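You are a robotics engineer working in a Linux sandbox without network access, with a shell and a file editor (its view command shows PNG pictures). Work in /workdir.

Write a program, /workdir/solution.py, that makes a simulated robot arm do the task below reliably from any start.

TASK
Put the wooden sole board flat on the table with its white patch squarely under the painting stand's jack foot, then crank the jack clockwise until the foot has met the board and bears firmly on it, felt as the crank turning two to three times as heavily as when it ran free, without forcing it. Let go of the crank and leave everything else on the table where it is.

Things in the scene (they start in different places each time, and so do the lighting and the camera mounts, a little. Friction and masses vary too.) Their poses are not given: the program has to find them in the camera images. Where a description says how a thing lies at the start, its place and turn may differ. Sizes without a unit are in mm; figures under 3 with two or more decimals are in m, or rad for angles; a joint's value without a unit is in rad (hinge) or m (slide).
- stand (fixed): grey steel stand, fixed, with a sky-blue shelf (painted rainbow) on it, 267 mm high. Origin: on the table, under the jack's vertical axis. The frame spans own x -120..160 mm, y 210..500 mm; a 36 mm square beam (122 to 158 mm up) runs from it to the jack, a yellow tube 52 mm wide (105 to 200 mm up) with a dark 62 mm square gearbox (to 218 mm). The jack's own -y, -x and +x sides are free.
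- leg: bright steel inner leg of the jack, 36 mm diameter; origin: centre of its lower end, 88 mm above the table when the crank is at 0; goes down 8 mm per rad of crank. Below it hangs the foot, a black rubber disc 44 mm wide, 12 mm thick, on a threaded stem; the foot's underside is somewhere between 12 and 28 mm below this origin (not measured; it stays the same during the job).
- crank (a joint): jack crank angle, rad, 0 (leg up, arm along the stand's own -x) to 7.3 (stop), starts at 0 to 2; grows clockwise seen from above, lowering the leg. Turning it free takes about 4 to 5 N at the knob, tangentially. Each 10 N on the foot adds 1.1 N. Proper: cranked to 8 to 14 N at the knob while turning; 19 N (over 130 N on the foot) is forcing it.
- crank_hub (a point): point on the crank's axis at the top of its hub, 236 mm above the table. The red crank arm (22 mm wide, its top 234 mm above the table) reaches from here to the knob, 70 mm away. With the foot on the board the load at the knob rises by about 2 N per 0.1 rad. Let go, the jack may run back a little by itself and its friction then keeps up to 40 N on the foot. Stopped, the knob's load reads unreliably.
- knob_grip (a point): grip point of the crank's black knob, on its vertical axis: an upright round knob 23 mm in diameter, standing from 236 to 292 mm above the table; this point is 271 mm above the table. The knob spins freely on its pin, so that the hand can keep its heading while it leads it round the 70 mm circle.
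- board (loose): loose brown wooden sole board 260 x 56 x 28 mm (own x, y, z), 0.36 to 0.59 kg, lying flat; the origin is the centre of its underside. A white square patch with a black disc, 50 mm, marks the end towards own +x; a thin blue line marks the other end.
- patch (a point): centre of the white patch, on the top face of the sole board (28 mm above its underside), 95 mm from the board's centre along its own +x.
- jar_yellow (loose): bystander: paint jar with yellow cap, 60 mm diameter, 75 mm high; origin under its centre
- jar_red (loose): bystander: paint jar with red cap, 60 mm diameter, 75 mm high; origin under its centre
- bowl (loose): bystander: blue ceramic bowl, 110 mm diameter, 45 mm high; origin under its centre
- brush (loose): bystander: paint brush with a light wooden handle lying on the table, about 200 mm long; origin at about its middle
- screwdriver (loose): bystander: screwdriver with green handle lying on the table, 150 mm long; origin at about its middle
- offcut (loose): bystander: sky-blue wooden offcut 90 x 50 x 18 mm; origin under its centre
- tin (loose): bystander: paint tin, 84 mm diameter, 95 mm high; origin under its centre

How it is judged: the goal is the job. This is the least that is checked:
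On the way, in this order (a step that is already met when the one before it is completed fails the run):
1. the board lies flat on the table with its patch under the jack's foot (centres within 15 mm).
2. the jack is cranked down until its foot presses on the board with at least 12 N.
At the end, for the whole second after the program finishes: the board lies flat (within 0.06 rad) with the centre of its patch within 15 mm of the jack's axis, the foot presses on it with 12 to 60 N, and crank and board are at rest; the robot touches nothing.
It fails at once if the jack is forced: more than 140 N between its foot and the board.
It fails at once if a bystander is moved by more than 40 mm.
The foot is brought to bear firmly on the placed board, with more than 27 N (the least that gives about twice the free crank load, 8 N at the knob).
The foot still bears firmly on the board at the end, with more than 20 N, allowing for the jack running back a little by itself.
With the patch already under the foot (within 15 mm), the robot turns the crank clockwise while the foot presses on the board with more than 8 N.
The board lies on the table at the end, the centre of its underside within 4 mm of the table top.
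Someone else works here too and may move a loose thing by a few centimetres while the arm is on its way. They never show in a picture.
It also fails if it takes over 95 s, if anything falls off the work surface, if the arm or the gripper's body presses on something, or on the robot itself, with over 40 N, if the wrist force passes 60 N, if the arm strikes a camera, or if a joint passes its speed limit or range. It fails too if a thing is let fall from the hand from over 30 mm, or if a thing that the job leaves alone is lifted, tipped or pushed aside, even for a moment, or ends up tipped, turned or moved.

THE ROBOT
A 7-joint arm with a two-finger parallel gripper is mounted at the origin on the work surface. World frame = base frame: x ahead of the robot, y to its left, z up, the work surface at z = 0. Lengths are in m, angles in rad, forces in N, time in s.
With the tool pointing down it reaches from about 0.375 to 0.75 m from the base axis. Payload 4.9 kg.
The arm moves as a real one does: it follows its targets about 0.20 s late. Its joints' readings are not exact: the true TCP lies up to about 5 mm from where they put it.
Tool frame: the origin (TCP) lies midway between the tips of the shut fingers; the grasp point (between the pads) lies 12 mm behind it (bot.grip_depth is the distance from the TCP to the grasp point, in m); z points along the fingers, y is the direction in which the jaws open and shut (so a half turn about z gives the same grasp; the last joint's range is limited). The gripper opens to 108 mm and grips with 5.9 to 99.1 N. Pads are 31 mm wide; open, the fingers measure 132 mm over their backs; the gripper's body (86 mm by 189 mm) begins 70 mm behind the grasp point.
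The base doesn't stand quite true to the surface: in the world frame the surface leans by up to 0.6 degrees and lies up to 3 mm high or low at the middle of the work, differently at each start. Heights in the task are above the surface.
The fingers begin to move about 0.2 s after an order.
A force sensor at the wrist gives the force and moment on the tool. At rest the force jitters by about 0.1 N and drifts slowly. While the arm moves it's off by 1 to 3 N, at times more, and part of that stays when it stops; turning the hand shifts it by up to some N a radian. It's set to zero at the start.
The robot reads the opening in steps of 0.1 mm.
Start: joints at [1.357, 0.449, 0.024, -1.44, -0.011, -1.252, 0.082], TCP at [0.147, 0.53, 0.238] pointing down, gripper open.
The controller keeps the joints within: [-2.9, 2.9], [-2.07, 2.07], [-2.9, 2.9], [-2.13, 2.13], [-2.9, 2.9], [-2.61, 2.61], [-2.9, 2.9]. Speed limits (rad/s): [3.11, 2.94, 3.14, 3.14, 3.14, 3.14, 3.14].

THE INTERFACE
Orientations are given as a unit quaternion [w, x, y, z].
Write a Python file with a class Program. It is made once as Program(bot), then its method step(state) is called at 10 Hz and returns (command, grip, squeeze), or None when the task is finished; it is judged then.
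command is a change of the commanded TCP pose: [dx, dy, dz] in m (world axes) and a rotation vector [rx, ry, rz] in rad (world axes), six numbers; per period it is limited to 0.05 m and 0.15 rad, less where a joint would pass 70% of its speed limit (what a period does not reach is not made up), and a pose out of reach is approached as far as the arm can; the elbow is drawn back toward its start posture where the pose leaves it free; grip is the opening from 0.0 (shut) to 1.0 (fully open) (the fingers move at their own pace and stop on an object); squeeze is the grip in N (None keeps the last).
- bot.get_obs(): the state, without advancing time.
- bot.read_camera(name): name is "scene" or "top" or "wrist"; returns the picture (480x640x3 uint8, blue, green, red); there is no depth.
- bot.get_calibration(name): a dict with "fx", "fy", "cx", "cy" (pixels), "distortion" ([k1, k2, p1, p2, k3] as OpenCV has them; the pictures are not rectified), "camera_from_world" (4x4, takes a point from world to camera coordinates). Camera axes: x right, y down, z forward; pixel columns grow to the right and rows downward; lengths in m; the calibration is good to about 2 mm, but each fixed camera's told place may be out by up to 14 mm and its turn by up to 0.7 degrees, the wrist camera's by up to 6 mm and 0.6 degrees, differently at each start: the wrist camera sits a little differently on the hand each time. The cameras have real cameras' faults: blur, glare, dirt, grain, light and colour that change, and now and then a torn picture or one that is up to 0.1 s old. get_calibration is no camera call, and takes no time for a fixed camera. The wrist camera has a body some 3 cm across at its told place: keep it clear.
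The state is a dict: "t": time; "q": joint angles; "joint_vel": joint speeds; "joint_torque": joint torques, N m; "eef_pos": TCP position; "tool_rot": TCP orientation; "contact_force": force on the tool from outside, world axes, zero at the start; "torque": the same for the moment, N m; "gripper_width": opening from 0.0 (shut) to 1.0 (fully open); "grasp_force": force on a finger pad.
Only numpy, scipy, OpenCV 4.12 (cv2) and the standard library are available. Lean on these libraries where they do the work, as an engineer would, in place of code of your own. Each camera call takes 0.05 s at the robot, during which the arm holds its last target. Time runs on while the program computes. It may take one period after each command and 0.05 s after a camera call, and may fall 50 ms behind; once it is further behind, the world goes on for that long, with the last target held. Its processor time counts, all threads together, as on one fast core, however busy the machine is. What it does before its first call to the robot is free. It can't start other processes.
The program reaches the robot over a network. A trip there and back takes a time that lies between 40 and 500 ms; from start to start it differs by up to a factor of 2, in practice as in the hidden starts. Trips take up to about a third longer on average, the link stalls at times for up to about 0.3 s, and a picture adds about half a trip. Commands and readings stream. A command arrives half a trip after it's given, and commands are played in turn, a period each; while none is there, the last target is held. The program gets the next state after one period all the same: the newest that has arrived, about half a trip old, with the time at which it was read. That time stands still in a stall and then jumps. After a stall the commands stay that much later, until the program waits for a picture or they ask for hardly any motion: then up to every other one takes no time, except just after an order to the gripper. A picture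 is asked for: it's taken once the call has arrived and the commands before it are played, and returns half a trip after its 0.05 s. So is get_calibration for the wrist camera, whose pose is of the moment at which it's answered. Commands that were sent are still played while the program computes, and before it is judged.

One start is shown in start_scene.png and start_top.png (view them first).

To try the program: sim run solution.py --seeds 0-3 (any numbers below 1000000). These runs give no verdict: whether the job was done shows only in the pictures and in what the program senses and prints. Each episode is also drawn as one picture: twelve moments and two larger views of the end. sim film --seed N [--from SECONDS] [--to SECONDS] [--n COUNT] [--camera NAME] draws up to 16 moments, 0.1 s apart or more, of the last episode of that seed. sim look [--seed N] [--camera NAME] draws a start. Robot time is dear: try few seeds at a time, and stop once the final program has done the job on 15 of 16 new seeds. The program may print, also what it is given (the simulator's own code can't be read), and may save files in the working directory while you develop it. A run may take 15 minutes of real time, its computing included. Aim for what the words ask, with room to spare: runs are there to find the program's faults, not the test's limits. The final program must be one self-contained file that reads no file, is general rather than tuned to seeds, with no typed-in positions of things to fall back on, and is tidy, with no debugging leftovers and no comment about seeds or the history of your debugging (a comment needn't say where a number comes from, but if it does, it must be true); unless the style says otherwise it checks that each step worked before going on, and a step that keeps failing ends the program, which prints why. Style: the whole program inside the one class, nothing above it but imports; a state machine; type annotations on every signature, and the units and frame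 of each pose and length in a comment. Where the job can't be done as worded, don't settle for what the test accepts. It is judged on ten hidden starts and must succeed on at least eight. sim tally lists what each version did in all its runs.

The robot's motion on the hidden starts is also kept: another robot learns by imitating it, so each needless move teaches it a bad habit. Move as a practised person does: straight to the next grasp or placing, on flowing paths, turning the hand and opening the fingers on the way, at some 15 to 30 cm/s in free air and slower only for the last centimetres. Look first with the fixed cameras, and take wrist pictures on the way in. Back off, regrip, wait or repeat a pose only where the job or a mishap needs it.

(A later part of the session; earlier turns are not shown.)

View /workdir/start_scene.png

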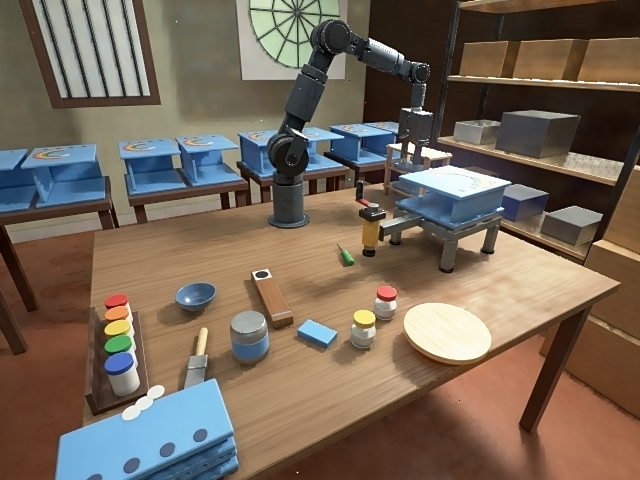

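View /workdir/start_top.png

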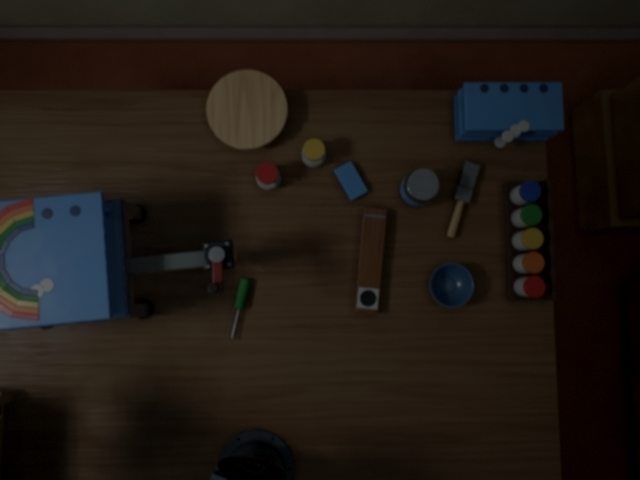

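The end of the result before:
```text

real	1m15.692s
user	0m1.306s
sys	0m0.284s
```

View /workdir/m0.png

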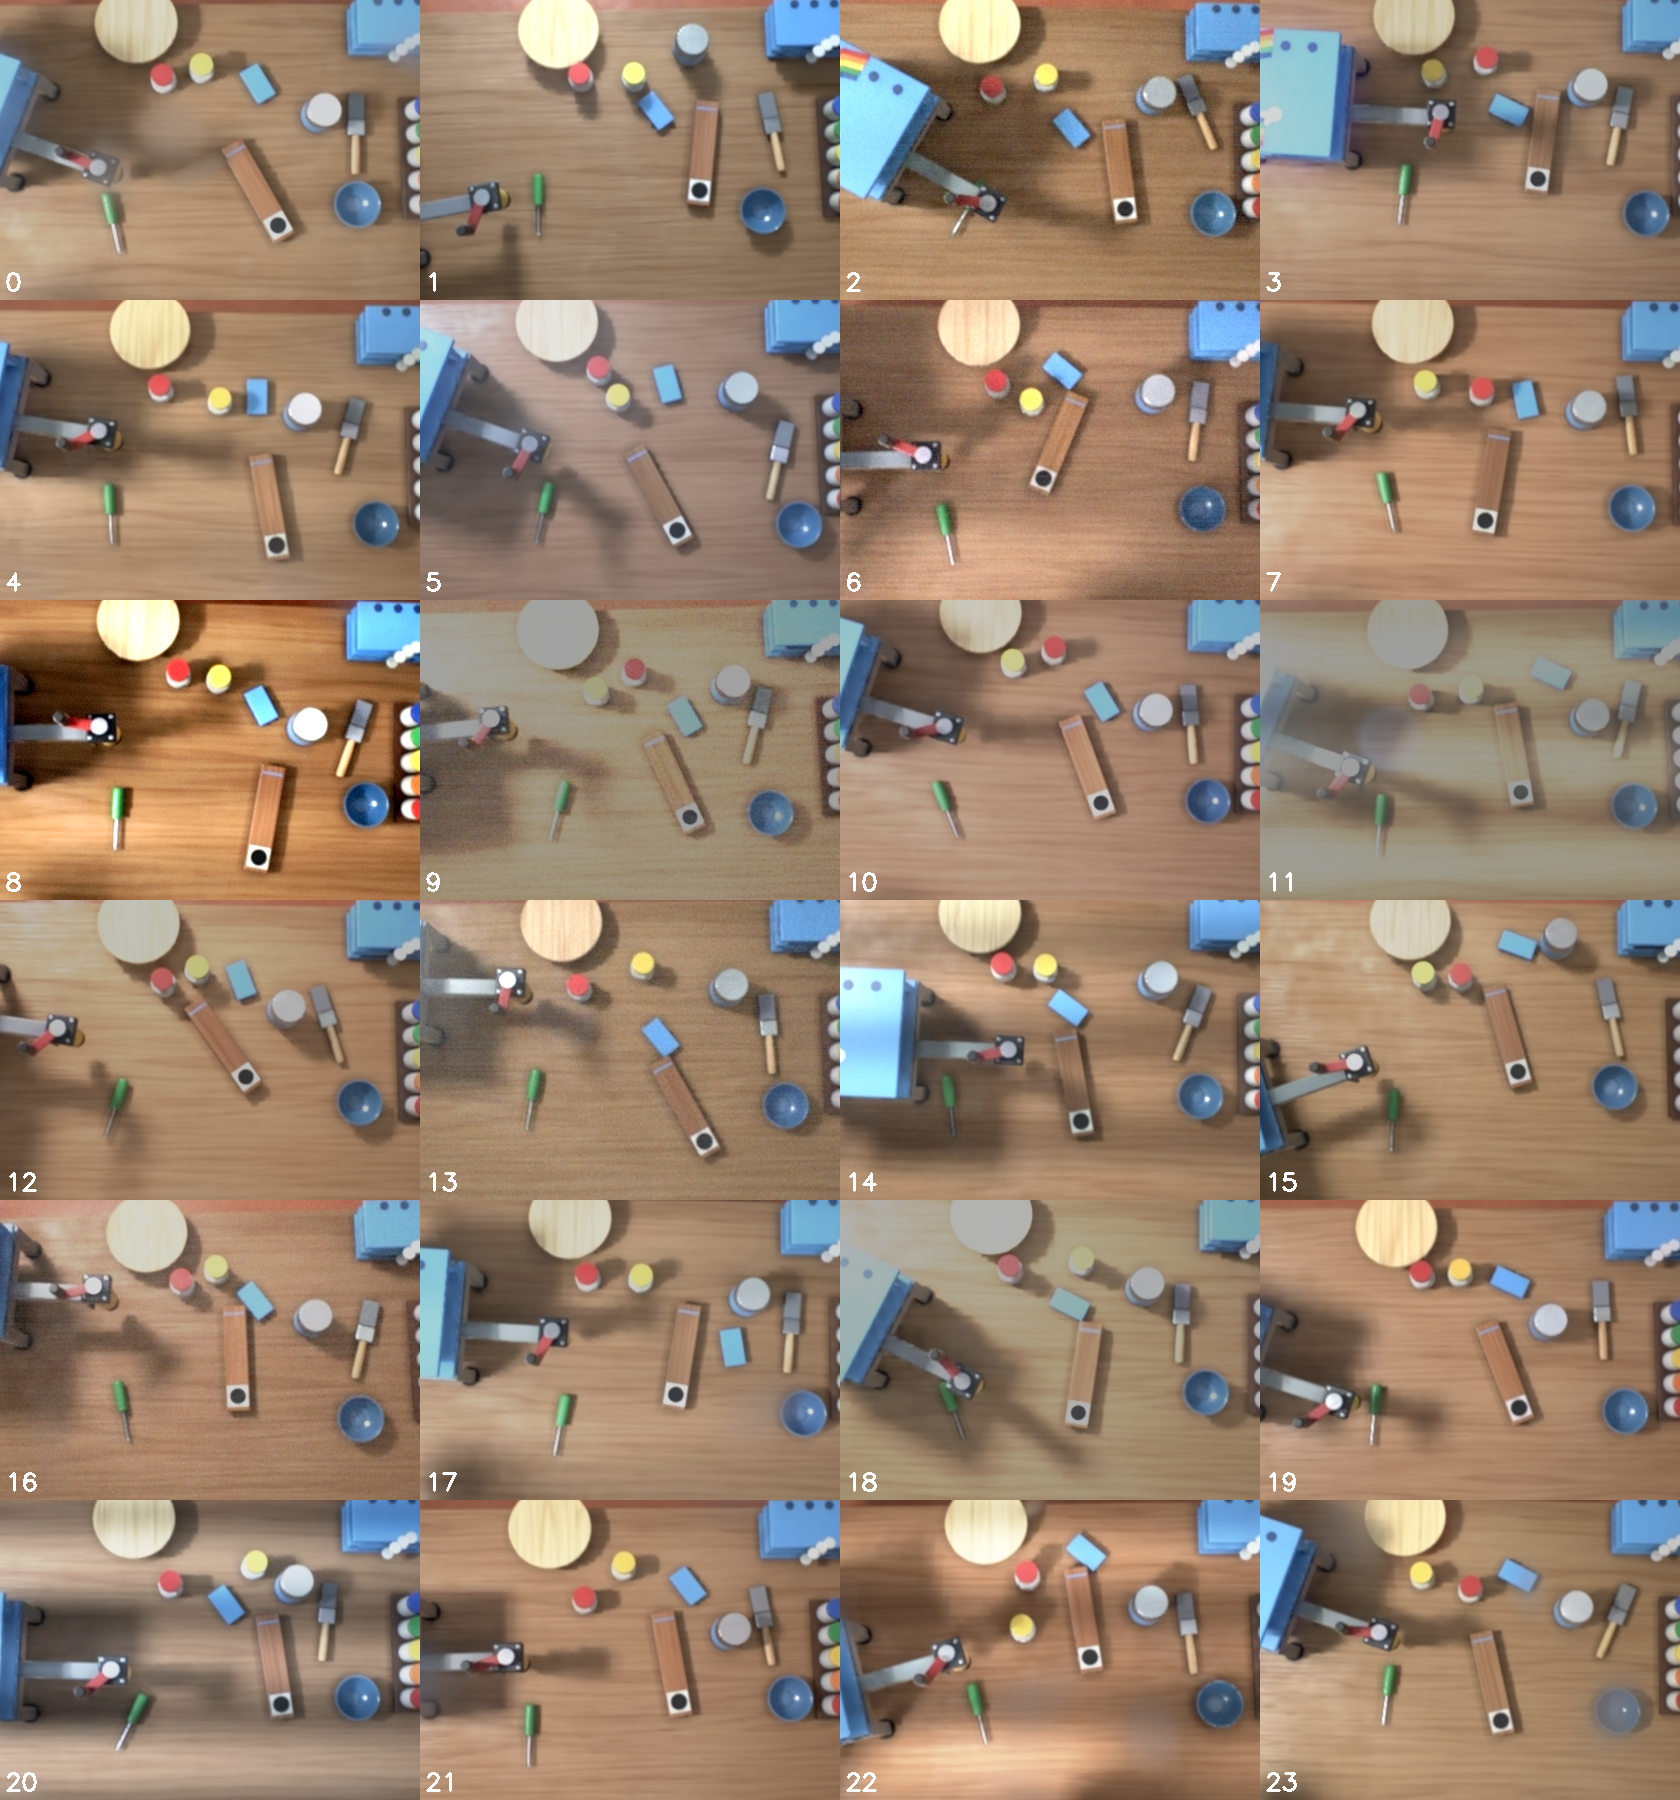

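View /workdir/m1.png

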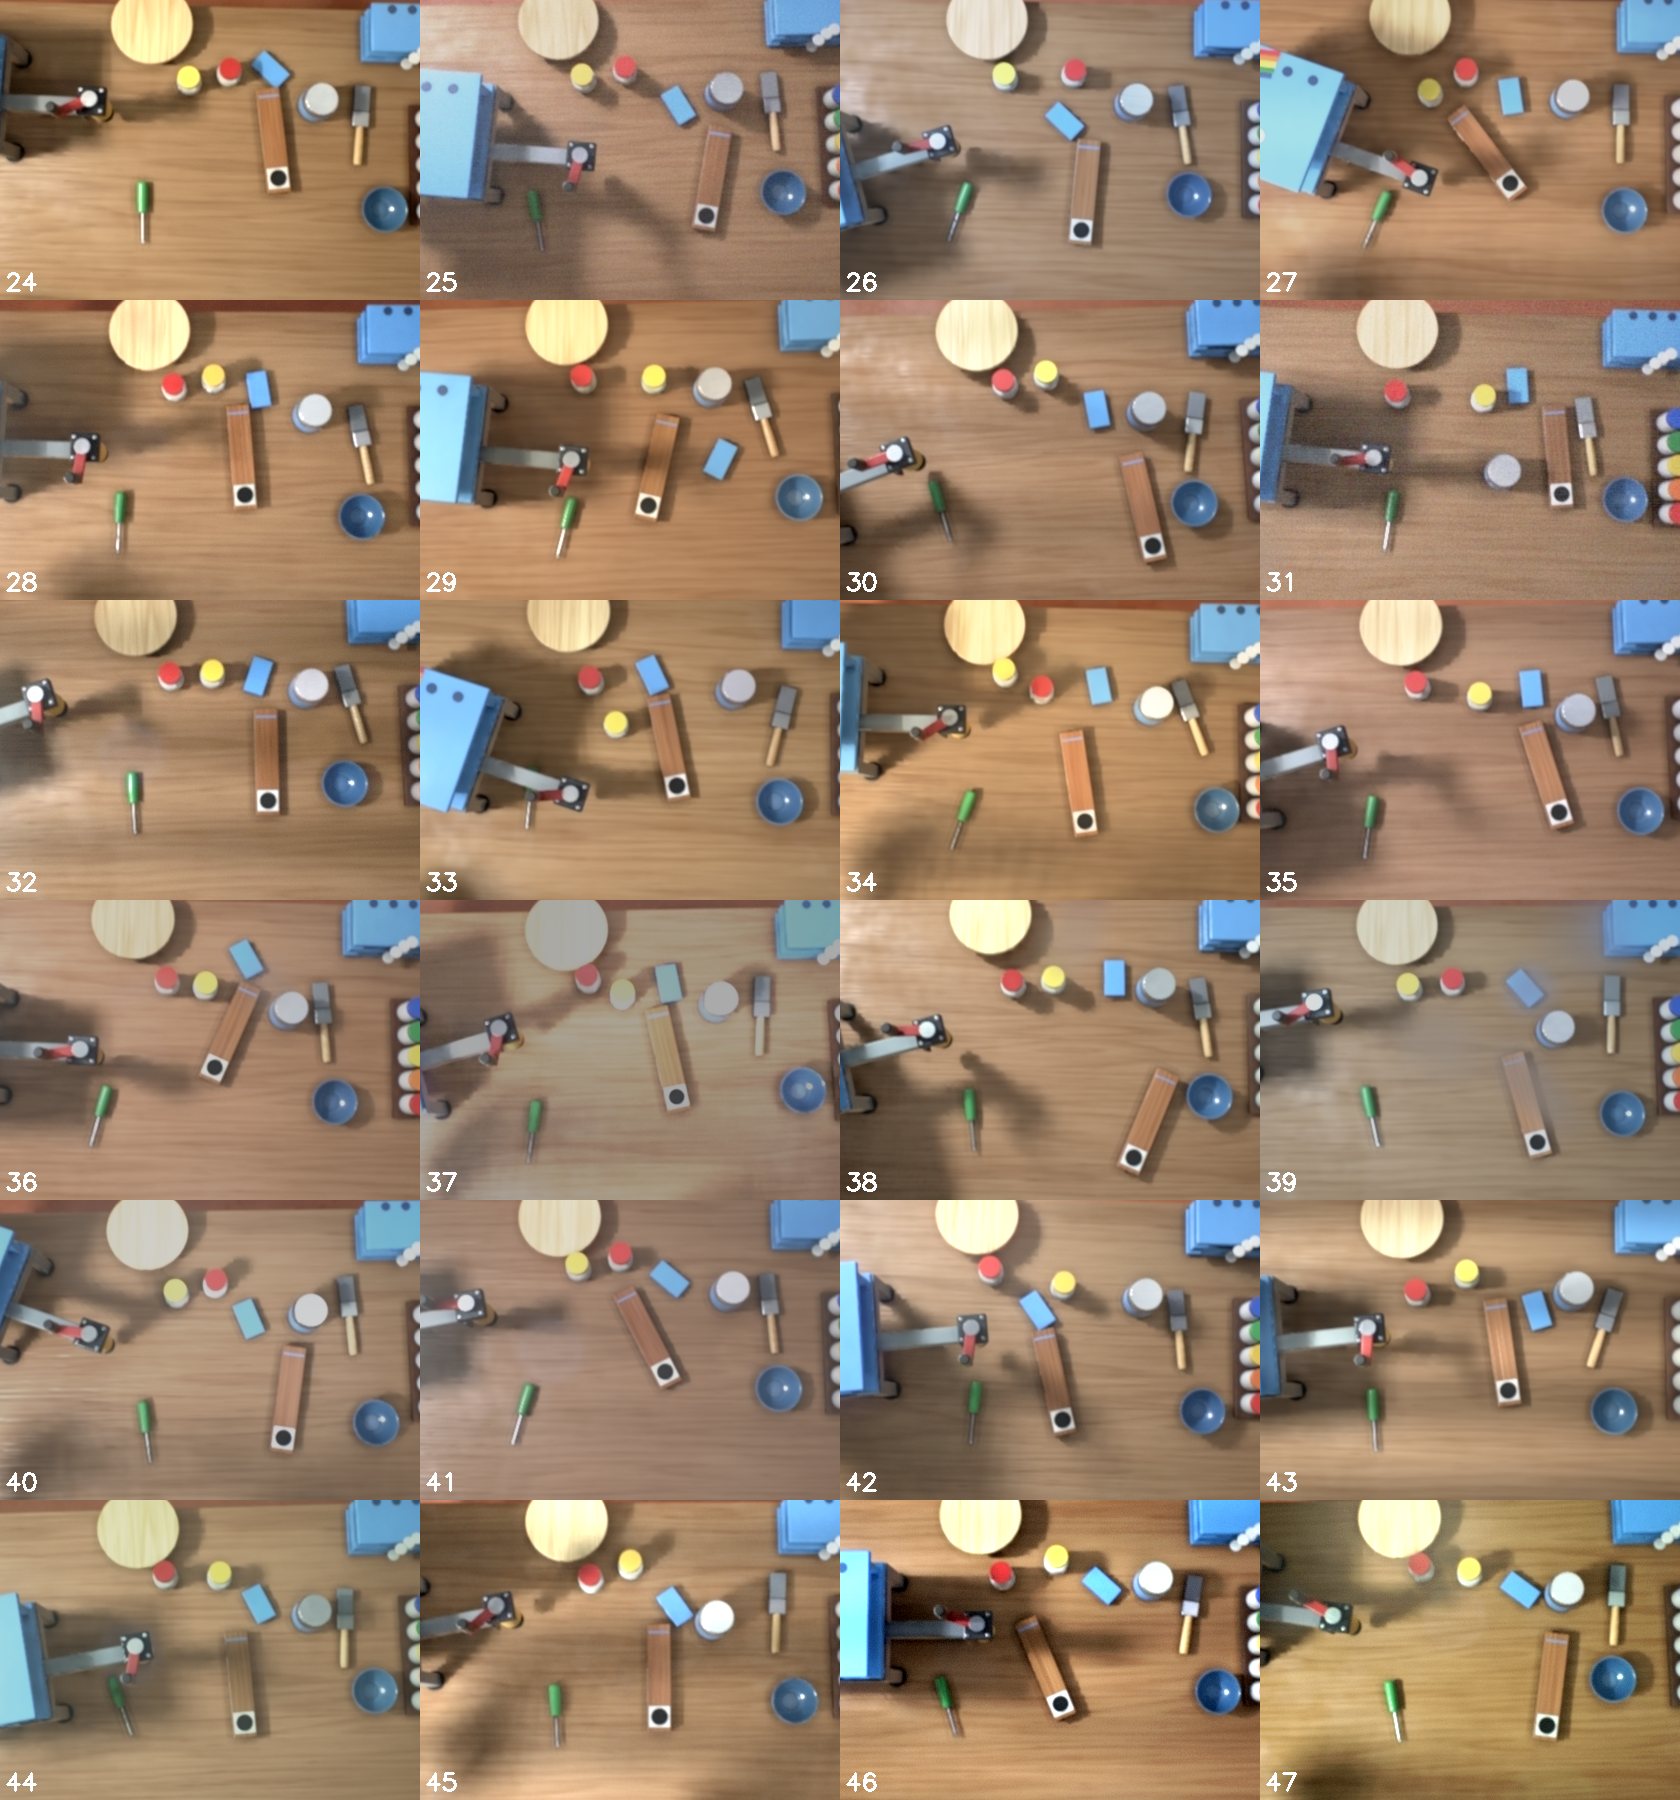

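```bash
cd /workdir; (for s in $(seq 48 119); do p=$(sim look --seed $s --camera top | awk '{print $2}'); mv $p L/top_$s.png; done) 
cat > coarse.py <<'E'
import numpy as np, cv2, pickle
from scipy import ndimage as ni
def proj(cal):
    K=np.array([[cal['fx'],0,cal['cx']],[0,cal['fy'],cal['cy']],[0,0,1]]); return K@cal['camera_from_world'][:3]
def rect(img,P,z,lo,shape,res):
    A=np.array([[0,res,lo[0]],[res,0,lo[1]],[0,0,z],[0,0,1]])
    return cv2.warpPerspective(img,P@A,shape[::-1],flags=cv2.INTER_LINEAR|cv2.WARP_INVERSE_MAP,borderMode=cv2.BORDER_REPLICATE)
def samp(img,P,pts):
    h=pts@P[:,:3].T+P[:,3]; uv=(h[...,:2]/h[...,2:]).astype(np.float32)
    o=cv2.remap(img,uv.reshape(-1,uv.shape[-2],2),None,cv2.INTER_LINEAR,borderMode=cv2.BORDER_REPLICATE)
    return o.reshape(uv.shape[:-1]+img.shape[2:])
def place(xy,a,loc):
    loc=np.asarray(loc,float);c,s=np.cos(a)[:,None],np.sin(a)[:,None]
    return np.stack([xy[0]+c*loc[:,0]-s*loc[:,1],xy[1]+s*loc[:,0]+c*loc[:,1],0*c+loc[:,2]],-1)
def grid(xs,ys,z): return np.array([(x,y,z) for x in xs for y in ys])/1000
def spots(g,P,z,r0,r1,sign,n):
    lo=(.25,-.6);res=.002
    f=rect(g,P,z,lo,(300,500),res)
    r=np.hypot(*np.mgrid[-16:17,-16:17])*res
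    a=(r<r0-.001)*1.;b=((r>r0+.001)&(r<r1))*1.
    s=sign*cv2.filter2D(f,-1,a/a.sum()-b/b.sum())
    i,j=np.nonzero(s==cv2.dilate(s,np.ones((11,11))));o=np.argsort(-s[i,j])[:n]
    return [(np.array([lo[0]+i[k]*res,lo[1]+j[k]*res]),s[i[k],j[k]]) for k in o]
def detect(im,P):
    L=np.log(cv2.GaussianBlur(im.astype(np.float32),(0,0),.7)+8)
    g=L.mean(2);red=L[...,2]-L[...,1];blue=L[...,0]-L[...,2]
    A=np.radians(np.arange(0,360,1.5))
    m=lambda im,xy,loc:samp(im,P,place(xy,A,loc)).mean(1)
    B=[]
    for xy,s in spots(g,P,.028,.019,.027,-1,8):
        white=samp(g,P,place(xy,A,grid((-19,19),(-19,19),28))).min(1)-m(g,xy,grid((-8,0,8),(-8,0,8),28))
        line=np.max([m(blue,xy,grid([x],range(-20,21,5),28))-np.maximum(m(blue,xy,grid([x-8],range(-20,21,5),28)),m(blue,xy,grid([x+8],range(-20,21,5),28))) for x in range(-216,-200,2)],0)
        xs=range(-200,-30,10)
        body=m(red,xy,grid(xs,(-20,0,20),28))-np.maximum(m(red,xy,grid(xs,[36],28)),m(red,xy,grid(xs,[-36],28)))
        sc=np.clip(white,0,.6)+2*line+3*body;k=sc.argmax();B.append((sc[k],xy,A[k],white[k],line[k],body[k]))
    B.sort(key=lambda b:-b[0])
    J=[]
    for xy,s in spots(g,P,.236,.017,.028,1,25):
        xs=range(24,52,4)
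        arm=m(red,xy,grid(xs,(-5,0,5),234))-np.maximum(m(red,xy,grid(xs,[-18],234)),m(red,xy,grid(xs,[18],234)))
        arm=np.minimum(arm,m(red,xy,grid(xs,(-5,0,5),234))-m(red,xy,grid((-8,0,8),(-8,0,8),236)))
        k=arm.argmax()
        ys=range(80,190,10)
        beam=m(blue,xy,grid((-12,0,12),ys,158))-np.maximum(m(blue,xy,grid([-30],ys,158)),m(blue,xy,grid([30],ys,158)))
        b=beam.argmax()
        J.append((min(arm[k],.4)*2+min(s,.4)+min(beam[b],.3),xy,A[k],A[b],s,arm[k],beam[b]))
    J.sort(key=lambda b:-b[0])
    return B,J
if __name__=='__main__':
    np.set_printoptions(precision=3,suppress=True)
    P=proj(pickle.load(open('d/probe_0.pkl','rb'))['top'][1])
    for s in range(120):
        B,J=detect(cv2.imread(f'L/top_{s}.png'),P);b=B[0];j=J[0]
        u=np.array([np.cos(b[2]),np.sin(b[2])]);c=b[1]-.095*u;d=j[1]-c
        print(s,b[1],'%.0f'%np.degrees(b[2]),np.array([b[0],B[1][0],*b[3:]]),'|',j[1],'yaw %.0f crank %.2f'%((np.degrees(j[3])+180)%360-180,(j[3]+np.pi-j[2]+1)%(2*np.pi)-1),np.array([j[0],J[1][0],*j[4:]]),'rel %.0f %.0f'%(1000*d@u,1000*(u[0]*d[1]-u[1]*d[0])))
E
python3 coarse.py
```

```text
0 [ 0.392 -0.318] 207 [1.22  0.698 1.131 0.24  0.047] | [0.522 0.072] yaw -20 crank 1.62 [1.485 1.034 0.42  0.393 0.347] rel -198 -288
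1 [ 0.476 -0.324] 172 [1.184 0.82  1.493 0.238 0.036] | [0.46  0.144] yaw 10 crank 0.50 [1.5   0.983 0.642 0.423 0.564] rel 172 -462
2 [ 0.432 -0.336] 183 [1.156 0.576 1.465 0.228 0.033] | [ 0.446 -0.032] yaw -30 crank 1.20 [1.5   1.5   0.746 0.651 0.479] rel 65 -303
3 [ 0.504 -0.322] 171 [1.08  0.661 1.188 0.216 0.016] | [ 0.632 -0.1  ] yaw -6 crank 0.16 [1.5   1.103 0.753 0.414 0.432] rel 3 -239
4 [ 0.346 -0.314] 188 [1.137 0.679 1.119 0.222 0.031] | [0.596 0.07 ] yaw -10 crank 0.81 [1.5   1.267 0.848 0.534 0.423] rel -203 -348
5 [ 0.382 -0.268] 207 [1.074 0.722 1.203 0.199 0.026] | [0.568 0.046] yaw -21 crank 0.13 [1.335 0.901 0.427 0.331 0.273] rel -213 -195
6 [ 0.508 -0.142] 156 [1.109 0.825 1.206 0.253 0.001] | [0.548 0.102] yaw 0 crank 2.04 [1.5   0.98  0.93  0.448 0.534] rel 158 -239
7 [ 0.406 -0.192] 168 [1.21  0.736 1.3   0.28  0.017] | [0.638 0.072] yaw -6 crank 0.52 [1.5   1.024 0.833 0.451 0.505] rel -77 -306
8 [ 0.822 -0.06 ] 32 [ 1.125  1.097  0.611 -0.018  0.187] | [0.606 0.068] yaw 0 crank 1.83 [1.5   1.378 1.302 0.617 0.584] rel -22 222
9 [ 0.412 -0.3  ] 200 [0.835 0.476 0.843 0.109 0.006] | [0.62  0.126] yaw 4 crank 0.55 [1.082 1.078 0.434 0.224 0.234] rel -243 -332
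10 [ 0.446 -0.278] 198 [ 1.005  0.763  1.113  0.235 -0.022] | [0.606 0.058] yaw -18 crank 0.97 [1.494 1.022 0.716 0.397 0.396] rel -161 -270
11 [ 0.472 -0.278] 188 [ 0.973  0.459  0.63   0.204 -0.011] | [ 0.484 -0.59 ] yaw -111 crank 3.72 [0.715 0.681 0.247 0.12  0.228] rel 124 311
12 [ 0.51  -0.244] 215 [1.341 0.72  1.239 0.274 0.065] | [0.602 0.154] yaw -10 crank 0.63 [1.5   0.898 0.758 0.443 0.504] rel -206 -276
13 [ 0.354 -0.332] 207 [1.247 0.761 1.111 0.249 0.05 ] | [0.704 0.094] yaw -3 crank 0.08 [1.282 0.949 0.716 0.349 0.183] rel -410 -221
14 [ 0.404 -0.23 ] 189 [ 1.075  1.063  1.188  0.244 -0.005] | [ 0.556 -0.074] yaw -4 crank 1.20 [1.5   1.355 0.757 0.44  0.379] rel -80 -130
15 [ 0.522 -0.274] 194 [1.126 0.758 1.203 0.206 0.038] | [0.53  0.078] yaw 18 crank 1.75 [1.5   1.348 0.779 0.415 0.434] rel 5 -340
16 [ 0.464 -0.224] 180 [1.103 0.563 1.105 0.208 0.029] | [0.69  0.082] yaw -4 crank 1.18 [1.151 0.966 0.513 0.235 0.28 ] rel -131 -306
17 [ 0.468 -0.266] 170 [ 1.103  0.738  1.202  0.256 -0.003] | [0.594 0.002] yaw -6 crank 0.37 [1.5   0.935 0.674 0.449 0.491] rel 20 -286
18 [ 0.424 -0.224] 168 [0.986 0.536 0.953 0.175 0.012] | [0.492 0.022] yaw -28 crank 1.99 [1.5   1.065 0.613 0.436 0.438] rel 80 -255
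19 [ 0.434 -0.274] 200 [1.233 0.549 1.3   0.241 0.051] | [0.452 0.118] yaw -18 crank 0.60 [1.409 0.916 0.838 0.355 0.388] rel -53 -364
20 [ 0.442 -0.328] 188 [1.188 0.691 1.303 0.226 0.045] | [0.514 0.044] yaw -3 crank 0.76 [1.5   0.96  0.714 0.483 0.391] rel -25 -359
21 [ 0.45  -0.274] 188 [1.26  0.776 1.376 0.264 0.044] | [0.542 0.096] yaw 0 crank 1.26 [1.423 1.14  0.872 0.444 0.223] rel -45 -355
22 [ 0.558 -0.254] 186 [1.155 0.678 1.293 0.25  0.018] | [0.55  0.054] yaw 16 crank 0.86 [1.5   1.149 0.741 0.534 0.546] rel 71 -307
23 [ 0.404 -0.23 ] 190 [1.19  0.799 1.242 0.258 0.025] | [0.592 0.028] yaw -20 crank 1.28 [1.5   1.182 0.827 0.475 0.425] rel -137 -219
24 [ 0.506 -0.322] 184 [1.357 0.827 1.469 0.299 0.053] | [0.662 0.09 ] yaw -4 crank 1.13 [1.5   1.5   1.153 0.625 0.544] rel -93 -398
25 [ 0.416 -0.338] 166 [1.085 0.597 1.143 0.189 0.035] | [ 0.544 -0.056] yaw -6 crank 0.16 [1.5   0.939 0.658 0.411 0.306] rel 36 -304
26 [ 0.382 -0.23 ] 172 [1.068 0.629 1.305 0.233 0.   ] | [0.574 0.072] yaw 14 crank 1.68 [1.398 1.367 0.772 0.351 0.297] rel -56 -324
27 [ 0.494 -0.254] 216 [1.119 0.915 1.255 0.253 0.004] | [ 0.498 -0.054] yaw -21 crank 1.94 [1.5   1.304 0.889 0.458 0.511] rel -26 -159
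28 [ 0.466 -0.24 ] 183 [1.278 0.78  1.412 0.287 0.034] | [0.564 0.102] yaw -4 crank 0.10 [1.5   1.025 0.83  0.422 0.343] rel -21 -336
29 [ 0.442 -0.2  ] 166 [1.178 0.854 1.401 0.28  0.006] | [ 0.534 -0.038] yaw -8 crank 0.21 [1.5   0.991 0.7   0.5   0.505] rel 43 -179
30 [ 0.344 -0.4  ] 190 [1.266 0.776 1.443 0.265 0.046] | [0.55 0.16] yaw 21 crank 1.62 [1.5   1.185 0.903 0.426 0.379] rel -210 -513
31 [ 0.466 -0.378] 183 [1.048 0.907 1.247 0.201 0.015] | [0.54  0.038] yaw -8 crank 1.34 [1.487 1.292 0.743 0.504 0.287] rel -1 -412
32 [ 0.452 -0.296] 180 [1.35  0.945 1.251 0.263 0.075] | [0.674 0.202] yaw 16 crank 0.13 [1.327 1.033 0.749 0.385 0.158] rel -127 -498
33 [ 0.488 -0.27 ] 189 [1.287 0.81  1.421 0.272 0.048] | [ 0.466 -0.036] yaw -20 crank 1.13 [1.5   1.065 0.867 0.5   0.48 ] rel 80 -235
34 [ 0.404 -0.24 ] 188 [1.187 0.821 1.328 0.191 0.069] | [0.624 0.048] yaw -2 crank 0.89 [1.5   1.262 0.686 0.526 0.516] rel -161 -257
35 [ 0.424 -0.37 ] 197 [1.204 0.591 1.394 0.258 0.029] | [0.574 0.128] yaw 16 crank 0.13 [1.428 0.945 0.779 0.364 0.373] rel -190 -435
36 [ 0.534 -0.168] 156 [1.09  0.609 1.21  0.186 0.039] | [0.558 0.108] yaw -6 crank 1.31 [1.438 1.049 0.641 0.511 0.238] rel 185 -262
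37 [ 0.462 -0.268] 182 [0.791 0.756 0.914 0.048 0.032] | [0.602 0.11 ] yaw 16 crank 0.39 [1.5   0.948 0.62  0.41  0.354] rel -55 -374
38 [ 0.316 -0.354] 156 [1.283 0.632 1.402 0.267 0.05 ] | [0.598 0.094] yaw 14 crank 1.83 [1.5   1.261 0.956 0.469 0.498] rel 20 -524
39 [ 0.352 -0.316] 195 [0.828 0.73  1.28  0.091 0.015] | [0.658 0.164] yaw 8 crank 1.13 [1.441 1.121 0.696 0.423 0.241] rel -325 -384
40 [ 0.362 -0.33 ] 171 [1.148 0.541 1.212 0.216 0.039] | [0.59 0.09] yaw -21 crank 1.36 [1.5   0.904 0.636 0.446 0.388] rel -64 -450
41 [ 0.522 -0.242] 207 [1.303 0.549 1.131 0.229 0.081] | [0.656 0.18 ] yaw 10 crank 1.73 [1.087 0.932 0.659 0.281 0.125] rel -216 -315
42 [ 0.408 -0.186] 192 [1.288 0.749 1.287 0.249 0.063] | [0.602 0.002] yaw 4 crank 0.18 [1.5   1.371 0.484 0.42  0.398] rel -134 -144
43 [ 0.476 -0.248] 186 [1.241 0.984 1.323 0.267 0.036] | [0.602 0.052] yaw 6 crank 0.10 [1.498 1.177 0.686 0.399 0.433] rel -62 -285
44 [ 0.4   -0.238] 183 [1.051 0.537 1.103 0.213 0.008] | [ 0.564 -0.006] yaw 9 crank 0.26 [1.5   0.968 0.73  0.408 0.361] rel -81 -223
45 [ 0.414 -0.226] 178 [1.287 0.912 1.477 0.279 0.043] | [0.648 0.118] yaw 10 crank 1.02 [1.5   1.444 0.627 0.532 0.554] rel -130 -350
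46 [ 0.446 -0.182] 202 [ 1.092  0.829  1.634  0.285 -0.026] | [ 0.61  -0.008] yaw -2 crank 1.86 [1.5   1.331 0.79  0.658 0.591] rel -123 -98
47 [ 0.392 -0.34 ] 171 [1.295 0.69  1.574 0.315 0.022] | [0.628 0.124] yaw -10 crank 1.99 [1.5   1.172 0.804 0.548 0.313] rel -66 -495
48 [ 0.46 -0.32] 154 [1.061 0.551 1.06  0.217 0.009] | [0.728 0.07 ] yaw 9 crank 1.39 [1.404 0.988 0.504 0.37  0.264] rel 21 -467
49 [ 0.456 -0.208] 171 [1.154 0.852 1.408 0.25  0.018] | [0.556 0.01 ] yaw -9 crank 2.07 [1.5   1.109 0.93  0.529 0.595] rel 30 -231
50 [ 0.376 -0.286] 174 [1.467 1.084 1.991 0.321 0.075] | [0.612 0.202] yaw 18 crank 0.34 [1.5   1.189 1.033 0.599 0.699] rel -89 -510
51 [ 0.422 -0.304] 150 [1.298 0.773 1.422 0.298 0.034] | [0.616 0.008] yaw 4 crank 0.55 [1.5   1.035 0.741 0.469 0.586] rel 83 -367
52 [ 0.39  -0.316] 218 [1.345 0.616 1.33  0.276 0.064] | [0.582 0.038] yaw -20 crank 1.07 [1.5   1.043 0.879 0.48  0.456] rel -273 -164
53 [ 0.44 -0.35] 160 [1.317 0.56  1.268 0.233 0.084] | [0.608 0.004] yaw 0 crank 1.99 [1.5   1.113 0.814 0.521 0.397] rel 55 -390
54 [ 0.418 -0.2  ] 182 [ 0.706  0.563  0.83  -0.029  0.054] | [0.706 0.12 ] yaw -4 crank 0.42 [1.23  1.008 0.605 0.265 0.476] rel -201 -312
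55 [ 0.37  -0.266] 190 [1.118 0.764 1.452 0.169 0.06 ] | [0.558 0.124] yaw -9 crank 0.86 [1.5   0.908 0.668 0.49  0.378] rel -161 -349
56 [ 0.436 -0.276] 165 [0.748 0.695 0.848 0.05  0.016] | [0.634 0.028] yaw 8 crank 0.89 [1.204 0.994 0.498 0.252 0.438] rel -18 -345
57 [ 0.33  -0.302] 168 [1.43  0.641 1.527 0.32  0.063] | [0.65  0.086] yaw -2 crank 0.68 [1.5   1.187 0.884 0.506 0.35 ] rel -137 -446
58 [ 0.48 -0.38] 213 [1.189 0.694 1.274 0.195 0.066] | [0.644 0.146] yaw -4 crank 1.78 [1.332 0.921 0.648 0.316 0.3  ] rel -329 -352
59 [ 0.418 -0.22 ] 215 [1.185 0.393 1.056 0.176 0.078] | [0.542 0.02 ] yaw -16 crank 0.37 [1.316 0.969 0.465 0.365 0.185] rel -143 -128
60 [ 0.412 -0.24 ] 177 [1.26  0.864 1.767 0.316 0.009] | [0.72  0.128] yaw 4 crank 0.00 [1.5   1.152 0.839 0.433 0.416] rel -193 -384
61 [ 0.54  -0.182] 192 [1.387 0.89  1.703 0.271 0.082] | [0.544 0.022] yaw -15 crank 0.92 [1.5   1.115 1.115 0.511 0.403] rel 49 -199
62 [ 0.434 -0.11 ] 164 [1.376 0.555 1.175 0.278 0.073] | [0.598 0.036] yaw -4 crank 1.39 [1.482 1.034 0.788 0.496 0.282] rel -21 -187
63 [ 0.518 -0.386] 184 [1.229 0.655 1.035 0.298 0.011] | [0.534 0.09 ] yaw -10 crank 0.39 [1.5   0.873 0.701 0.432 0.555] rel 42 -473
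64 [ 0.41  -0.208] 192 [1.28  0.767 1.244 0.22  0.08 ] | [0.61  0.106] yaw -15 crank 1.73 [1.428 1.047 0.716 0.411 0.228] rel -166 -266
65 [ 0.462 -0.354] 142 [ 1.328  0.769  1.754  0.365 -0.001] | [0.504 0.062] yaw -3 crank 1.91 [1.5   1.171 1.005 0.766 0.581] rel 315 -356
66 [ 0.35 -0.41] 192 [1.451 0.961 1.937 0.335 0.06 ] | [ 0.498 -0.018] yaw -8 crank 0.81 [1.5   1.062 1.031 0.504 0.632] rel -131 -353
67 [ 0.362 -0.31 ] 177 [1.215 0.977 1.885 0.29  0.012] | [ 0.5   -0.076] yaw -22 crank 1.18 [1.5   1.472 0.913 0.632 0.592] rel -31 -241
68 [ 0.394 -0.27 ] 150 [1.359 0.648 1.71  0.296 0.056] | [ 0.506 -0.018] yaw -3 crank 2.02 [1.5   1.086 1.041 0.57  0.416] rel 124 -274
69 [ 0.446 -0.322] 200 [1.332 0.985 1.666 0.307 0.039] | [0.562 0.122] yaw 9 crank 0.89 [1.5   1.327 0.921 0.581 0.576] rel -163 -380
70 [ 0.502 -0.236] 182 [1.26  0.653 1.306 0.298 0.021] | [ 0.482 -0.038] yaw 3 crank 1.52 [1.5   1.041 0.803 0.514 0.423] rel 110 -198
71 [ 0.492 -0.314] 172 [1.154 0.561 1.358 0.227 0.033] | [ 0.522 -0.024] yaw -10 crank 0.37 [1.452 0.974 0.83  0.376 0.509] rel 103 -291
72 [0.496 0.392] 218 [ 1.163  1.095  0.068 -0.116  0.442] | [0.512 0.302] yaw -16 crank 1.94 [1.267 1.208 0.167 0.484 0.528] rel 137 81
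73 [ 0.476 -0.316] 171 [ 1.157  0.821  1.284  0.281 -0.001] | [0.594 0.016] yaw -24 crank 0.68 [1.5   1.236 0.613 0.412 0.564] rel 30 -346
74 [ 0.35  -0.296] 189 [1.148 0.713 1.237 0.226 0.032] | [0.69  0.114] yaw 6 crank 1.13 [1.477 0.998 0.665 0.389 0.32 ] rel -305 -352
75 [ 0.45  -0.202] 148 [1.205 0.765 1.512 0.263 0.026] | [ 0.496 -0.006] yaw 15 crank 1.88 [1.5   1.058 0.957 0.475 0.339] rel 158 -191
76 [ 0.49 -0.29] 188 [1.221 0.352 0.864 0.203 0.072] | [ 0.452 -0.574] yaw -104 crank 3.01 [0.888 0.883 0.48  0.147 0.194] rel 170 277
77 [ 0.48  -0.278] 158 [1.242 0.656 0.987 0.22  0.067] | [ 0.648 -0.006] yaw -8 crank 0.86 [1.5   1.127 0.817 0.462 0.471] rel 44 -316
78 [ 0.534 -0.42 ] 178 [1.09  0.613 0.903 0.19  0.037] | [ 0.504 -0.6  ] yaw -112 crank 3.61 [1.002 0.915 0.673 0.151 0.306] rel 120 181
79 [ 0.294 -0.326] 183 [1.265 0.818 1.501 0.261 0.048] | [0.584 0.012] yaw -22 crank 0.18 [1.5   1.074 0.714 0.556 0.566] rel -212 -322
80 [ 0.526 -0.248] 182 [1.194 1.11  1.335 0.236 0.041] | [ 0.692 -0.074] yaw -6 crank 1.18 [1.5   1.157 0.914 0.515 0.448] rel -75 -170
81 [ 0.494 -0.384] 200 [1.1   0.54  1.165 0.203 0.031] | [ 0.46  -0.074] yaw 15 crank 1.54 [1.493 1.371 0.692 0.476 0.293] rel 24 -304
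82 [ 0.496 -0.37 ] 153 [1.014 0.567 1.214 0.188 0.012] | [0.67  0.176] yaw 12 crank 0.71 [1.179 1.037 0.332 0.281 0.285] rel 188 -565
83 [ 0.384 -0.332] 198 [1.211 0.606 1.269 0.256 0.033] | [0.596 0.152] yaw 18 crank 1.47 [1.5   1.024 0.723 0.412 0.352] rel -256 -395
84 [ 0.54 -0.26] 215 [1.344 0.736 1.585 0.284 0.059] | [0.666 0.132] yaw 18 crank 0.29 [1.45  1.088 0.899 0.375 0.48 ] rel -231 -252
85 [ 0.376 -0.218] 174 [1.246 0.901 1.275 0.282 0.028] | [ 0.51  -0.004] yaw -9 crank 1.81 [1.5   1.269 0.739 0.582 0.431] rel -16 -227
86 [ 0.514 -0.286] 164 [1.271 0.702 1.205 0.278 0.038] | [ 0.624 -0.074] yaw 9 crank 1.54 [1.5   1.188 0.826 0.433 0.436] rel 50 -235
87 [ 0.442 -0.352] 178 [1.278 0.897 1.334 0.315 0.016] | [0.65  0.166] yaw -9 crank 0.73 [1.496 1.036 1.08  0.398 0.306] rel -99 -523
88 [ 0.44  -0.172] 158 [ 1.274  0.747  1.449  0.345 -0.006] | [ 0.544 -0.02 ] yaw -6 crank 1.26 [1.5   1.307 0.666 0.515 0.318] rel 57 -180
89 [ 0.49  -0.262] 159 [1.232 0.474 1.027 0.236 0.053] | [ 0.54  -0.014] yaw -2 crank 0.58 [1.422 1.301 0.603 0.387 0.248] rel 137 -249
90 [ 0.538 -0.26 ] 156 [1.121 0.386 1.04  0.235 0.017] | [ 0.438 -0.562] yaw -102 crank 2.91 [0.946 0.93  0.457 0.156 0.234] rel 64 317
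91 [ 0.436 -0.178] 194 [1.06  0.632 1.237 0.209 0.014] | [0.606 0.148] yaw -14 crank 1.78 [1.5   1.079 0.783 0.431 0.304] rel -146 -277
92 [ 0.298 -0.338] 148 [1.278 0.601 1.28  0.275 0.043] | [ 0.528 -0.09 ] yaw -10 crank 0.05 [1.5   0.985 0.757 0.454 0.434] rel 28 -332
93 [ 0.348 -0.296] 158 [1.227 0.744 1.432 0.248 0.044] | [0.622 0.068] yaw -8 crank 0.71 [1.5   0.962 0.836 0.426 0.401] rel -19 -441
94 [ 0.376 -0.32 ] 201 [1.298 0.778 1.326 0.264 0.057] | [0.604 0.186] yaw -6 crank 0.58 [1.155 0.964 0.637 0.253 0.248] rel -299 -391
95 [ 0.424 -0.154] 194 [1.188 0.775 1.072 0.246 0.032] | [0.486 0.02 ] yaw -14 crank 0.81 [1.472 0.884 0.667 0.386 0.34 ] rel -6 -155
96 [ 0.428 -0.272] 160 [ 1.052  0.708  1.276  0.227 -0.001] | [0.67  0.074] yaw 2 crank 0.99 [1.5   1.5   0.735 0.468 0.493] rel -18 -407
97 [ 0.45  -0.334] 183 [1.212 0.371 0.952 0.185 0.081] | [ 0.642 -0.018] yaw 3 crank 0.29 [1.157 0.856 0.472 0.3   0.156] rel -113 -306
98 [ 0.412 -0.22 ] 162 [1.319 0.632 1.263 0.283 0.051] | [0.646 0.184] yaw 6 crank 0.13 [1.359 0.974 0.744 0.33  0.478] rel -3 -457
99 [ 0.464 -0.228] 178 [1.229 1.136 1.418 0.271 0.029] | [0.69  0.082] yaw 14 crank 1.26 [1.5   1.453 0.777 0.592 0.514] rel -123 -316
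100 [ 0.43  -0.152] 178 [1.318 0.781 1.402 0.287 0.048] | [ 0.592 -0.024] yaw -14 crank 1.99 [1.5   1.064 0.759 0.568 0.523] rel -64 -132
101 [ 0.408 -0.394] 170 [1.239 0.63  1.169 0.256 0.043] | [ 0.604 -0.062] yaw -176 crank 3.74 [1.5   0.963 0.731 0.433 0.449] rel -37 -362
102 [ 0.49  -0.202] 165 [0.966 0.692 1.111 0.159 0.016] | [0.612 0.168] yaw -18 crank 0.29 [1.398 0.968 0.672 0.349 0.311] rel 73 -389
103 [ 0.448 -0.31 ] 156 [1.249 0.637 1.28  0.263 0.041] | [0.686 0.186] yaw 6 crank 1.18 [1.441 0.953 0.752 0.457 0.241] rel 79 -550
104 [ 0.398 -0.208] 198 [1.287 0.895 1.396 0.278 0.043] | [0.59  0.052] yaw -14 crank 0.65 [1.482 0.961 0.832 0.504 0.282] rel -168 -188
105 [ 0.428 -0.39 ] 182 [0.976 0.809 1.07  0.155 0.022] | [0.504 0.084] yaw -2 crank 1.78 [1.405 0.977 0.519 0.376 0.253] rel 7 -472
106 [ 0.464 -0.186] 152 [ 1.31   0.873  1.944  0.379 -0.016] | [ 0.608 -0.02 ] yaw 3 crank 1.94 [1.5   1.5   1.183 0.519 0.686] rel 48 -215
107 [ 0.418 -0.248] 186 [1.221 0.72  1.394 0.193 0.078] | [0.578 0.1  ] yaw 14 crank 0.92 [1.5   1.179 0.836 0.509 0.493] rel -100 -329
108 [ 0.41  -0.366] 192 [1.06  0.705 1.347 0.223 0.005] | [ 0.698 -0.038] yaw -9 crank 0.42 [1.46  1.029 0.665 0.436 0.26 ] rel -255 -261
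109 [ 0.422 -0.318] 198 [1.16  0.819 1.382 0.244 0.024] | [0.698 0.052] yaw -8 crank 1.18 [1.449 1.066 0.739 0.374 0.301] rel -282 -267
110 [ 0.296 -0.326] 180 [1.138 0.586 1.102 0.237 0.021] | [ 0.618 -0.046] yaw -9 crank 0.37 [1.494 1.059 0.589 0.406 0.294] rel -227 -280
111 [ 0.442 -0.202] 165 [ 1.329  0.901  1.687  0.371 -0.004] | [0.668 0.11 ] yaw 14 crank 1.57 [1.5   1.135 0.761 0.549 0.524] rel -43 -360
112 [ 0.426 -0.26 ] 186 [ 1.156  0.677  1.426  0.299 -0.014] | [ 0.532 -0.046] yaw 2 crank 1.99 [1.5   1.188 0.797 0.444 0.423] rel -33 -202
113 [ 0.392 -0.272] 197 [1.214 0.621 1.183 0.262 0.03 ] | [ 0.52 -0.08] yaw -8 crank 0.89 [1.5   1.013 0.726 0.437 0.368] rel -82 -148
114 [0.442 0.39 ] 231 [ 1.793  1.454  0.477 -0.143  0.534] | [ 0.55  -0.048] yaw -4 crank 1.13 [1.5   1.5   1.167 0.575 0.7  ] rel 367 360
115 [ 0.38  -0.324] 174 [1.091 0.524 0.993 0.209 0.024] | [0.592 0.05 ] yaw -12 crank 0.60 [1.441 0.948 0.541 0.393 0.255] rel -77 -394
116 [ 0.518 -0.276] 174 [0.91  0.272 0.627 0.107 0.032] | [ 0.512 -0.582] yaw -110 crank 3.67 [0.688 0.651 0.362 0.091 0.145] rel 69 305
117 [ 0.496 -0.252] 197 [1.18  1.004 1.58  0.282 0.005] | [ 0.556 -0.042] yaw -4 crank 0.94 [1.5   1.459 1.217 0.663 0.809] rel -22 -184
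118 [ 0.466 -0.296] 177 [0.969 0.517 0.781 0.18  0.003] | [0.628 0.098] yaw 2 crank 0.94 [1.257 0.96  0.491 0.332 0.193] rel -46 -402
119 [ 0.358 -0.392] 194 [1.299 0.612 1.223 0.252 0.065] | [0.546 0.128] yaw -14 crank 1.54 [1.467 0.927 0.659 0.426 0.267] rel -209 -462
```

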